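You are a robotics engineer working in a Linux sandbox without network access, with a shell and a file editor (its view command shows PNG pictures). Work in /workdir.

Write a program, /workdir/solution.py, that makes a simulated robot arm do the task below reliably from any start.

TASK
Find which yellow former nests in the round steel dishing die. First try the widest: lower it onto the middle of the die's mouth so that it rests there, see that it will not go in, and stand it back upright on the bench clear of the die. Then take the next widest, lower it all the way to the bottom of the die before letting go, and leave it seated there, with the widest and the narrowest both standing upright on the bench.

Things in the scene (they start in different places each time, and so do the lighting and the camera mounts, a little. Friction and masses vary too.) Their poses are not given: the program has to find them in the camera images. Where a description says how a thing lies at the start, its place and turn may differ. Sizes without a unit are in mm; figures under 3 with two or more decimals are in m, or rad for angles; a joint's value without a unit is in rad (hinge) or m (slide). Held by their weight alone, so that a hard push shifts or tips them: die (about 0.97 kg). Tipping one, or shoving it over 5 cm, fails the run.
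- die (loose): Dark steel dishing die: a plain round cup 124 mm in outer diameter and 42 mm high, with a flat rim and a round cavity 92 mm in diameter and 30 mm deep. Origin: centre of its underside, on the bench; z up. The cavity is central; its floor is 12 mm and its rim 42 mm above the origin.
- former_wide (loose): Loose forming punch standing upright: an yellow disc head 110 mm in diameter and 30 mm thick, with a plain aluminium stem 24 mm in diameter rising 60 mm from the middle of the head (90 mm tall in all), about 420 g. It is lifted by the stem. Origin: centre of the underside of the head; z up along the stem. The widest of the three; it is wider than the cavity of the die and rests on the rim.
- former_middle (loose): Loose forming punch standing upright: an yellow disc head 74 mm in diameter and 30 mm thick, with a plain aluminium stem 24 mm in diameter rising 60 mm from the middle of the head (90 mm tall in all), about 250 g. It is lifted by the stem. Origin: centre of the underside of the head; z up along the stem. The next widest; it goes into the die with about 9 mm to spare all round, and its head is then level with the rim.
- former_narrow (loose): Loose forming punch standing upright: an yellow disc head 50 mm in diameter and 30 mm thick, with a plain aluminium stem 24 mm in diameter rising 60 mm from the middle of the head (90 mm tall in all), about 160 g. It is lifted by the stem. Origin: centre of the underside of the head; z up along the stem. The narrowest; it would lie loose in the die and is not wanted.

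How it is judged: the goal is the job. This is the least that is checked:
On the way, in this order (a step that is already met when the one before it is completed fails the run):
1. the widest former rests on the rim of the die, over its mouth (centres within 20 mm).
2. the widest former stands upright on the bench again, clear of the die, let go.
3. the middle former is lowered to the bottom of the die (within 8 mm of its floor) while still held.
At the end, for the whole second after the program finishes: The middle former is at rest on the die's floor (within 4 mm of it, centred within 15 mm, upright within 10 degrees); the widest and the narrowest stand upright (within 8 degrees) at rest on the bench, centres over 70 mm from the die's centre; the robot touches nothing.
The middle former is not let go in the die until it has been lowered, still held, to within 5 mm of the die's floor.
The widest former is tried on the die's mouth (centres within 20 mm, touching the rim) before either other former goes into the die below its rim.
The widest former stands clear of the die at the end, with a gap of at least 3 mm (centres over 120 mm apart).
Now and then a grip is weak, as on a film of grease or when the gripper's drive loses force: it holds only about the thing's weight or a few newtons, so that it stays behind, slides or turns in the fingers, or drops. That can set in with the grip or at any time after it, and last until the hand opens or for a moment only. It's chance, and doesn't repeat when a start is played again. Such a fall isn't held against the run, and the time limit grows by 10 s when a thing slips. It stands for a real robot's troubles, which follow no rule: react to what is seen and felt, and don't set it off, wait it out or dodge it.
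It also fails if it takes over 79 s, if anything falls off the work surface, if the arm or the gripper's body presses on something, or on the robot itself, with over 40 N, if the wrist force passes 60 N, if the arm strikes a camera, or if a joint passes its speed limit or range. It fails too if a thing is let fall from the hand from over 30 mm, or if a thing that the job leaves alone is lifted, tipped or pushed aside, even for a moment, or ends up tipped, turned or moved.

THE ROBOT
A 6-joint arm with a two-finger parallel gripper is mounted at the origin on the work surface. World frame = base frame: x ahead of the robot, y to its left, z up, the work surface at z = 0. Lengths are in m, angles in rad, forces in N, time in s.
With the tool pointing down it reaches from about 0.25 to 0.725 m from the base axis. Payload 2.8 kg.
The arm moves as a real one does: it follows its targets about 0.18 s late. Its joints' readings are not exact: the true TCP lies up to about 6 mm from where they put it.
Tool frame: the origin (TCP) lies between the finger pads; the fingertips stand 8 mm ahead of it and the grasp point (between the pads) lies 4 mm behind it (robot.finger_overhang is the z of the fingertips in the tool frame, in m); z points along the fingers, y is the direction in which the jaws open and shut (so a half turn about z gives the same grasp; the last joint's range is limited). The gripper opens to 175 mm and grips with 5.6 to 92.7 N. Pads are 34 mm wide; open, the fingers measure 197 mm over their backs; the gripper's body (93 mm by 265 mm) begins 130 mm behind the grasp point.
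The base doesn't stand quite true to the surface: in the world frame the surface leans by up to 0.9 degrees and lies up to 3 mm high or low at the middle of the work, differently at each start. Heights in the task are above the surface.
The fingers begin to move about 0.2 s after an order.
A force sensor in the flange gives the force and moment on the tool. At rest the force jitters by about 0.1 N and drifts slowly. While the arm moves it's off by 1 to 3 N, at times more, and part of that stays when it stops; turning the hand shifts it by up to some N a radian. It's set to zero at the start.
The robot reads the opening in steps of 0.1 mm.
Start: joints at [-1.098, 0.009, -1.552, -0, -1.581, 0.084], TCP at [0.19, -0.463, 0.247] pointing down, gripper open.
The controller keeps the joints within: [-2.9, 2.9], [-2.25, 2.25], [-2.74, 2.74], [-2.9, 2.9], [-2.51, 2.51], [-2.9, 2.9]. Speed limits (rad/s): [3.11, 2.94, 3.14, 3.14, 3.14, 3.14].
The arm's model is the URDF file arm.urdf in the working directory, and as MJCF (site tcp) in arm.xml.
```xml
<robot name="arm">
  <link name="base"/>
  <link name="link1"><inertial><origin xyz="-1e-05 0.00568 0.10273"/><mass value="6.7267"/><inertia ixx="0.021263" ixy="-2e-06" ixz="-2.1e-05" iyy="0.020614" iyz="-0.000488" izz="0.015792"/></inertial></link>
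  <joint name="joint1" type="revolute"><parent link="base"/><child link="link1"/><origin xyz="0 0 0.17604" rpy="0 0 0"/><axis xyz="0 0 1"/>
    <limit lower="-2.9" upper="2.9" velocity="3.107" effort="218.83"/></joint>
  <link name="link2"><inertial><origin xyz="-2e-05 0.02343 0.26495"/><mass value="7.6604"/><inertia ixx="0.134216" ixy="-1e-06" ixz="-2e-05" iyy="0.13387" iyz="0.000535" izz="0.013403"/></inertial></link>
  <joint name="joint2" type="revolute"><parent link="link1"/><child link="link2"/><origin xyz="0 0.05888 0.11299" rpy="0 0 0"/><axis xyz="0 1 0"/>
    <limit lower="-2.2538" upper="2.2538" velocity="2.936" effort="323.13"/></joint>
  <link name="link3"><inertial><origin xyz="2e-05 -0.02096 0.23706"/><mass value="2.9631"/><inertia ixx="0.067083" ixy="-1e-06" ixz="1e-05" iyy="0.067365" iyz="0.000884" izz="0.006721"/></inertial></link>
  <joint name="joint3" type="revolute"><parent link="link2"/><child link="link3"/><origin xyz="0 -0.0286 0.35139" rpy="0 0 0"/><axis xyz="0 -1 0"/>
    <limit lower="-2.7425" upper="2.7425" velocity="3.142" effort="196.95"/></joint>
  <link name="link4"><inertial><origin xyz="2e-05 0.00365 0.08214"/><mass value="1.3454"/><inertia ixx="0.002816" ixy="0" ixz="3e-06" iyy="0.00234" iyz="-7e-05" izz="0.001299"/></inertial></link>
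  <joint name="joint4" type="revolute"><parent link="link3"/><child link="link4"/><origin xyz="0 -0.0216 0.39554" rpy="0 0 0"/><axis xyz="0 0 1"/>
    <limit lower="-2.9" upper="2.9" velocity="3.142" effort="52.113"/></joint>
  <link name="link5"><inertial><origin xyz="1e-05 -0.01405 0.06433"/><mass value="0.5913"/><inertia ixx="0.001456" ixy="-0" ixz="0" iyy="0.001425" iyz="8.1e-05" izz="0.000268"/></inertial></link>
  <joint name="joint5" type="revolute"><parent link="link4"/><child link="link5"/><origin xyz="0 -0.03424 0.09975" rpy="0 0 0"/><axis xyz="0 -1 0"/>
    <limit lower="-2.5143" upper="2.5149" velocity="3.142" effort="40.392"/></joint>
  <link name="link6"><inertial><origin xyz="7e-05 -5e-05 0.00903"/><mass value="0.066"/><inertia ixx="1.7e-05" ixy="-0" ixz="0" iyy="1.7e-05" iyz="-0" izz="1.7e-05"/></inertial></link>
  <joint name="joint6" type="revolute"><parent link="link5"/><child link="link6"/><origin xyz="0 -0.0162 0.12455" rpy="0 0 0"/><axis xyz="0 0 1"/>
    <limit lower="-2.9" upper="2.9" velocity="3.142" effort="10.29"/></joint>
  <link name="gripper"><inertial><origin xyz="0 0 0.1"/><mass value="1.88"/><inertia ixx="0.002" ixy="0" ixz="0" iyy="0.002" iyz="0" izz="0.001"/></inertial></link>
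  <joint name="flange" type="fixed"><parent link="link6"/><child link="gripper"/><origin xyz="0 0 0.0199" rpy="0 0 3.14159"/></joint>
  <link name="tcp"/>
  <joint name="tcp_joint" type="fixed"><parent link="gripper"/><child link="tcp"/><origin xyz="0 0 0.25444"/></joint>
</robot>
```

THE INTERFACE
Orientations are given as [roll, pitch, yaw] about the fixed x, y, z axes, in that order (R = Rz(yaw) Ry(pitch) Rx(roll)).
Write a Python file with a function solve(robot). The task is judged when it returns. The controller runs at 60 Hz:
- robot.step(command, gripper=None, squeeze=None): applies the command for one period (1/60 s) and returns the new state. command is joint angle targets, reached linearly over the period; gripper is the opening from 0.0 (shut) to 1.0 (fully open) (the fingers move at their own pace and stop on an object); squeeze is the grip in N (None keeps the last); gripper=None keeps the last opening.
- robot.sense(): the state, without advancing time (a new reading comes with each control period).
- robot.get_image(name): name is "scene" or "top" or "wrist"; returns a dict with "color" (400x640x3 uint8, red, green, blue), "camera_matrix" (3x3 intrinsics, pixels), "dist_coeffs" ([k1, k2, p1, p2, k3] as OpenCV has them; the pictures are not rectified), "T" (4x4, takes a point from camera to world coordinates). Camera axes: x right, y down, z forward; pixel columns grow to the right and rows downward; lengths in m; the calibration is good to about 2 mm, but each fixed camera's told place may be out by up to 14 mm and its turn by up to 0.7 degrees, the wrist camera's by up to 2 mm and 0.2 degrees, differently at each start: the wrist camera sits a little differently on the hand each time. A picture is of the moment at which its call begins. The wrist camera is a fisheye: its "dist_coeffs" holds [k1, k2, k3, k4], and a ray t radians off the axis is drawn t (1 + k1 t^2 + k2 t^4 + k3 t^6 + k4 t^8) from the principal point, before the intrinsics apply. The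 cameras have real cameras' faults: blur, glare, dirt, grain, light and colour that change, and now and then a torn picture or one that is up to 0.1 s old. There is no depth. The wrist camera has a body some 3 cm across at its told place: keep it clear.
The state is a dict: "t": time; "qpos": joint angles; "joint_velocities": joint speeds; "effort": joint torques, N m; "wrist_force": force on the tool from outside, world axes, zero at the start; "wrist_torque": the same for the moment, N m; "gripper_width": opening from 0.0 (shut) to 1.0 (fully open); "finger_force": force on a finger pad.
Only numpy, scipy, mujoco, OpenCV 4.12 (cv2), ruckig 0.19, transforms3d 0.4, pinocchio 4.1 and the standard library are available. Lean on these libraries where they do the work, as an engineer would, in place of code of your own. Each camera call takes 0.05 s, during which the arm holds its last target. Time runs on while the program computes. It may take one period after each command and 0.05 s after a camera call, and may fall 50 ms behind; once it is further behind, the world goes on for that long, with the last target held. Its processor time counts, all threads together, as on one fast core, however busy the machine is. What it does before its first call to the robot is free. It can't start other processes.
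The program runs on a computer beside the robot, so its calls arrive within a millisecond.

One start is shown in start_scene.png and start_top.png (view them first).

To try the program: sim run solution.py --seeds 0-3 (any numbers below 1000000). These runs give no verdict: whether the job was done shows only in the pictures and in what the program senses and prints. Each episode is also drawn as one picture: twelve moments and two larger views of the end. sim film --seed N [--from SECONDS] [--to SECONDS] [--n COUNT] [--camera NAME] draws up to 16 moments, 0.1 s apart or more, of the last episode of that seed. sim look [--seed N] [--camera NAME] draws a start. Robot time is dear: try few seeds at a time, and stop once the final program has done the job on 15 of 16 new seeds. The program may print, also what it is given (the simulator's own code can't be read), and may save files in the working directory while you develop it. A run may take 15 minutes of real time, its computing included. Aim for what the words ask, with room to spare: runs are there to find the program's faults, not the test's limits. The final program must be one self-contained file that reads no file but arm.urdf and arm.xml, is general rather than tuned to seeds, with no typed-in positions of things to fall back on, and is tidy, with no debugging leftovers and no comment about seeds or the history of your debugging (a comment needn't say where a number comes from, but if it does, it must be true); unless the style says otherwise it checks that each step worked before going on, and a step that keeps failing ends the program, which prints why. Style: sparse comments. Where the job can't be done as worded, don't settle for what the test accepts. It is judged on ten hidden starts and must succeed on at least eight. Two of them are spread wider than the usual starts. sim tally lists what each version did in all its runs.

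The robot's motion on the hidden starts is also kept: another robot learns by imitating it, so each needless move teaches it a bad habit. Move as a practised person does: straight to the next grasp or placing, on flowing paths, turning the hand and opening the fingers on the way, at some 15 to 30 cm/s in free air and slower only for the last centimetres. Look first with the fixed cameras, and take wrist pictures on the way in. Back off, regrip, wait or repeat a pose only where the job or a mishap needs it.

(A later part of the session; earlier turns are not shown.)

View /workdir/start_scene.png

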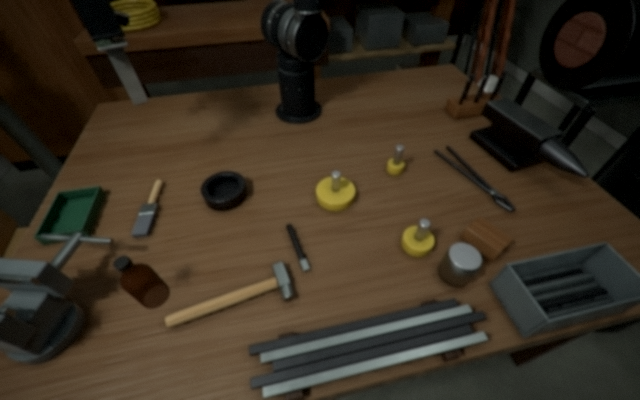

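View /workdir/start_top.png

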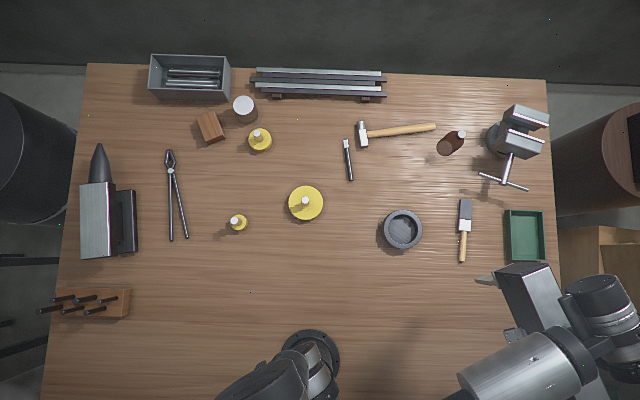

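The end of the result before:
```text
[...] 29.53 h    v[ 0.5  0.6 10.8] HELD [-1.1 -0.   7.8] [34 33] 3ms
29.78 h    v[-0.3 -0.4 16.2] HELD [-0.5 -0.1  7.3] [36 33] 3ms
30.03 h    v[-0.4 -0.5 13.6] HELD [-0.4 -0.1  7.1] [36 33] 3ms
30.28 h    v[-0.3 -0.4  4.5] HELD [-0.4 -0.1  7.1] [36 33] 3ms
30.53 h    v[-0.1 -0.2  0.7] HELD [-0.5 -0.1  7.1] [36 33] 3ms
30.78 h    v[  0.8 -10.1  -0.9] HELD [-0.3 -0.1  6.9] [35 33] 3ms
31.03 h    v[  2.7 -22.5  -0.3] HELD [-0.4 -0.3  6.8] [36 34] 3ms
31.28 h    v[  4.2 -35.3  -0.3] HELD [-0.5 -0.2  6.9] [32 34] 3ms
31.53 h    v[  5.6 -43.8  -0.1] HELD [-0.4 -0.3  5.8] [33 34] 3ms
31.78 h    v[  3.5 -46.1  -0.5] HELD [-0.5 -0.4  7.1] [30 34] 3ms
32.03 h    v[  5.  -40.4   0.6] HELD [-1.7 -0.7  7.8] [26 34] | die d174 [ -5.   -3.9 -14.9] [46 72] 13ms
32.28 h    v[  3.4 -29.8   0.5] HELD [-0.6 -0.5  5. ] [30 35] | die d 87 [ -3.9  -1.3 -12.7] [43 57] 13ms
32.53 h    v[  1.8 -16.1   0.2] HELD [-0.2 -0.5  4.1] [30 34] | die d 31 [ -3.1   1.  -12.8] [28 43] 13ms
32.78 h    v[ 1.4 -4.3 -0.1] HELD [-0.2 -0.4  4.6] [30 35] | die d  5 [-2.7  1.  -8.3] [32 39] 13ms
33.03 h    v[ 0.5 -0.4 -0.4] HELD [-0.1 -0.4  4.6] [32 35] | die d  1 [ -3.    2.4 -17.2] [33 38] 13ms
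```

```bash
cd /workdir; cat > t7.py <<'E'
import pickle,glob,numpy as np
L=pickle.load(open(sorted(glob.glob('data/s*.pkl'))[1],'rb'));S=L['st']
for a,b in zip(S,S[1:]):
    t=b['t'];dt=t-a['t']
    if 9.1<t<9.75 or 1.3<t<1.8:
        print('%.3f vc %.3f v %.3f z %.4f cz %.4f'%(t,np.linalg.norm(b['cmd']-a['cmd'])/dt,np.linalg.norm(b['tcp']-a['tcp'])/dt,b['tcp'][2],b['cmd'][2]),b['joint_velocities'][:3].round(3),b['wrist_force'].round(1))
    if 7.85<t<8.6 and round(t*60)%2:print(t,b['g'],round(b['gripper_width']*175,1),b['finger_force'],b['wrist_force'].round(1))
E
python t7.py
```

```text
1.317 vc 0.492 v 0.314 z 0.2145 cz 0.1997 [ 0.686 -0.064 -0.182] [-0.5 -0.3  1.5]
1.333 vc 0.497 v 0.330 z 0.2135 cz 0.1981 [ 0.718 -0.052 -0.18 ] [ 0.1 -0.3  1.2]
1.350 vc 0.496 v 0.345 z 0.2124 cz 0.1964 [ 0.757 -0.038 -0.175] [-0.9 -0.7  1. ]
1.367 vc 0.497 v 0.363 z 0.2112 cz 0.1948 [ 0.795 -0.023 -0.169] [-0.   0.   1.6]
1.383 vc 0.501 v 0.384 z 0.2099 cz 0.1931 [ 0.832 -0.008 -0.164] [0.5 0.3 1.1]
1.450 vc 0.125 v 0.419 z 0.2050 cz 0.1915 [ 0.922  0.027 -0.121] [ 3.1  2.5 -0.9]
1.467 vc 0.497 v 0.428 z 0.2038 cz 0.1898 [ 0.89   0.037 -0.099] [ 3.4  3.6 -1.4]
1.483 vc 0.499 v 0.409 z 0.2027 cz 0.1881 [ 0.834  0.049 -0.087] [4.4 3.9 0.4]
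1.500 vc 0.494 v 0.379 z 0.2017 cz 0.1865 [ 0.781  0.056 -0.07 ] [ 2.8  2.8 -0.7]
1.517 vc 0.492 v 0.359 z 0.2007 cz 0.1849 [ 0.743  0.069 -0.056] [2.1 2.  0.4]
1.533 vc 0.492 v 0.349 z 0.1997 cz 0.1832 [ 0.724  0.084 -0.04 ] [0.6 2.5 0.5]
1.550 vc 0.486 v 0.344 z 0.1987 cz 0.1816 [ 0.724  0.106 -0.026] [0.5 2.  0.5]
1.567 vc 0.482 v 0.349 z 0.1977 cz 0.1800 [ 0.736  0.126 -0.008] [-0.2  1.5 -0.2]
1.583 vc 0.481 v 0.362 z 0.1966 cz 0.1784 [0.756 0.15  0.004] [-0.5  1.7 -0.2]
1.600 vc 0.473 v 0.373 z 0.1953 cz 0.1768 [ 0.781  0.175 -0.   ] [-0.5  1.7  0.8]
1.617 vc 0.468 v 0.388 z 0.1939 cz 0.1753 [0.805 0.203 0.001] [-0.5  2.1  0.3]
1.633 vc 0.465 v 0.405 z 0.1923 cz 0.1737 [0.829 0.23  0.016] [-0.6  1.8 -0.5]
1.700 vc 0.114 v 0.429 z 0.1856 cz 0.1722 [0.859 0.324 0.111] [ 0.9  2.  -0.7]
1.717 vc 0.449 v 0.428 z 0.1840 cz 0.1707 [0.82  0.325 0.121] [ 2.4  3.2 -0.8]
1.733 vc 0.444 v 0.408 z 0.1824 cz 0.1692 [0.762 0.313 0.123] [ 3.9  5.1 -1.1]
1.750 vc 0.433 v 0.376 z 0.1810 cz 0.1678 [0.704 0.3   0.121] [ 2.9  4.3 -1.1]
1.767 vc 0.425 v 0.352 z 0.1797 cz 0.1664 [0.66  0.293 0.128] [ 1.8  4.1 -0.4]
1.783 vc 0.419 v 0.338 z 0.1785 cz 0.1650 [0.637 0.291 0.137] [ 1.   3.4 -0. ]
7.9167 0 75.0 0.0 [1.1 4.7 0.3]
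7.95 0 75.0 0.0 [1.4 4.7 0.3]
7.9833 0 75.0 0.0 [1.3 4.6 0.4]
8.0167 0 75.0 0.0 [1.3 4.8 0.7]
8.05 0 75.0 0.0 [1.3 5.1 0.4]
8.0833 0 75.0 0.0 [1.5 4.6 0.6]
8.1167 0 72.1 0.0 [1.1 4.7 0.7]
8.15 0 66.5 0.0 [1.3 4.8 0.5]
8.1833 0 59.4 0.0 [1.8 4.8 0.4]
8.2167 0 51.6 0.0 [1.4 5.  0.2]
8.25 0 43.4 0.0 [1.4 4.6 0.3]
8.2833 0 35.2 0.0 [1.3 4.9 0.3]
8.3167 0 26.9 0.15966718085110188 [1.2 2.3 0.5]
8.35 0 23.3 45.03212872892618 [0.8 5.9 1.1]
8.3833 0 23.3 44.98536565806717 [1.5 4.2 1.7]
8.4167 0 23.3 44.9853720003739 [1.5 4.1 1.5]
8.45 0 23.3 44.985193689353764 [1.6 4.4 1.2]
8.4833 0 23.3 44.98520909110084 [1.6 4.1 1.1]
8.5167 0 23.3 44.985254283528775 [1.2 4.2 1.6]
8.55 0 23.3 44.98529508942738 [1.6 4.4 1.5]
8.5833 0 23.3 44.98527220683172 [1.4 4.3 1.3]
9.150 vc 0.000 v 0.000 z 0.0561 cz 0.0560 [0.    0.002 0.001] [1.8 4.4 1.4]
9.167 vc 0.002 v 0.000 z 0.0561 cz 0.0560 [0.    0.002 0.001] [1.2 4.  1.3]
9.183 vc 0.005 v 0.000 z 0.0561 cz 0.0561 [ 0.    -0.    -0.001] [1.7 4.1 1.3]
9.200 vc 0.010 v 0.000 z 0.0561 cz 0.0563 [ 0.    -0.001 -0.   ] [1.4 4.4 1.2]
9.217 vc 0.016 v 0.000 z 0.0561 cz 0.0566 [-0.001 -0.     0.   ] [1.6 4.2 1.4]
9.233 vc 0.023 v 0.000 z 0.0561 cz 0.0569 [0.001 0.001 0.001] [1.4 4.5 1.4]
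9.250 vc 0.031 v 0.000 z 0.0561 cz 0.0575 [ 0.001 -0.001  0.001] [1.7 4.4 1.3]
9.267 vc 0.039 v 0.000 z 0.0561 cz 0.0581 [0.001 0.    0.   ] [1.7 4.4 1.4]
9.283 vc 0.049 v 0.000 z 0.0561 cz 0.0589 [ 0.    -0.    -0.001] [1.6 4.5 1.2]
9.300 vc 0.059 v 0.000 z 0.0561 cz 0.0599 [-0.     0.     0.002] [1.6 4.2 1.5]
9.317 vc 0.069 v 0.000 z 0.0561 cz 0.0611 [-0.001 -0.     0.   ] [1.3 4.4 1.2]
9.333 vc 0.080 v 0.000 z 0.0561 cz 0.0624 [ 0.    -0.001  0.001] [1.6 4.3 1.4]
9.400 vc 0.022 v 0.000 z 0.0561 cz 0.0639 [-0.001 -0.     0.001] [3.  4.6 0.3]
9.417 vc 0.100 v 0.009 z 0.0561 cz 0.0655 [-0.    -0.     0.001] [2.9 4.8 0.1]
9.433 vc 0.111 v 0.017 z 0.0561 cz 0.0674 [ 0.    -0.003  0.005] [ 2.7  5.1 -2.4]
9.450 vc 0.121 v 0.025 z 0.0562 cz 0.0694 [-0.001 -0.007  0.01 ] [ 1.8  5.  -4.2]
9.467 vc 0.131 v 0.031 z 0.0564 cz 0.0716 [-0.001 -0.014  0.013] [ 1.5  5.1 -5.1]
9.483 vc 0.141 v 0.035 z 0.0567 cz 0.0739 [-0.001 -0.022  0.025] [ 1.1  5.  -5.7]
9.500 vc 0.150 v 0.039 z 0.0571 cz 0.0764 [ 0.    -0.034  0.036] [ 0.9  4.8 -6.2]
9.517 vc 0.158 v 0.046 z 0.0578 cz 0.0791 [ 0.001 -0.045  0.05 ] [ 0.6  4.8 -6.1]
9.533 vc 0.168 v 0.057 z 0.0588 cz 0.0819 [ 0.001 -0.06   0.067] [ 0.2  4.8 -6.6]
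9.550 vc 0.174 v 0.070 z 0.0599 cz 0.0848 [ 0.    -0.073  0.081] [ 1.   5.2 -6.3]
9.567 vc 0.181 v 0.085 z 0.0613 cz 0.0878 [-0.001 -0.086  0.1  ] [ 1.   4.8 -6.1]
9.583 vc 0.188 v 0.100 z 0.0630 cz 0.0909 [-0.001 -0.099  0.114] [ 0.5  5.3 -5.9]
9.650 vc 0.048 v 0.133 z 0.0718 cz 0.0941 [-0.    -0.141  0.163] [ 1.1  4.2 -5.3]
9.667 vc 0.197 v 0.155 z 0.0744 cz 0.0974 [ 0.    -0.143  0.164] [ 1.2  4.5 -4.4]
9.683 vc 0.201 v 0.155 z 0.0769 cz 0.1008 [-0.001 -0.139  0.159] [ 1.3  4.4 -3.6]
9.700 vc 0.203 v 0.148 z 0.0793 cz 0.1041 [ 0.002 -0.133  0.15 ] [ 1.7  4.8 -3.1]
9.717 vc 0.205 v 0.142 z 0.0817 cz 0.1076 [-0.    -0.13   0.146] [ 1.9  4.8 -3.6]
9.733 vc 0.207 v 0.138 z 0.0839 cz 0.1110 [ 0.    -0.124  0.145] [ 2.2  4.9 -3.9]
```

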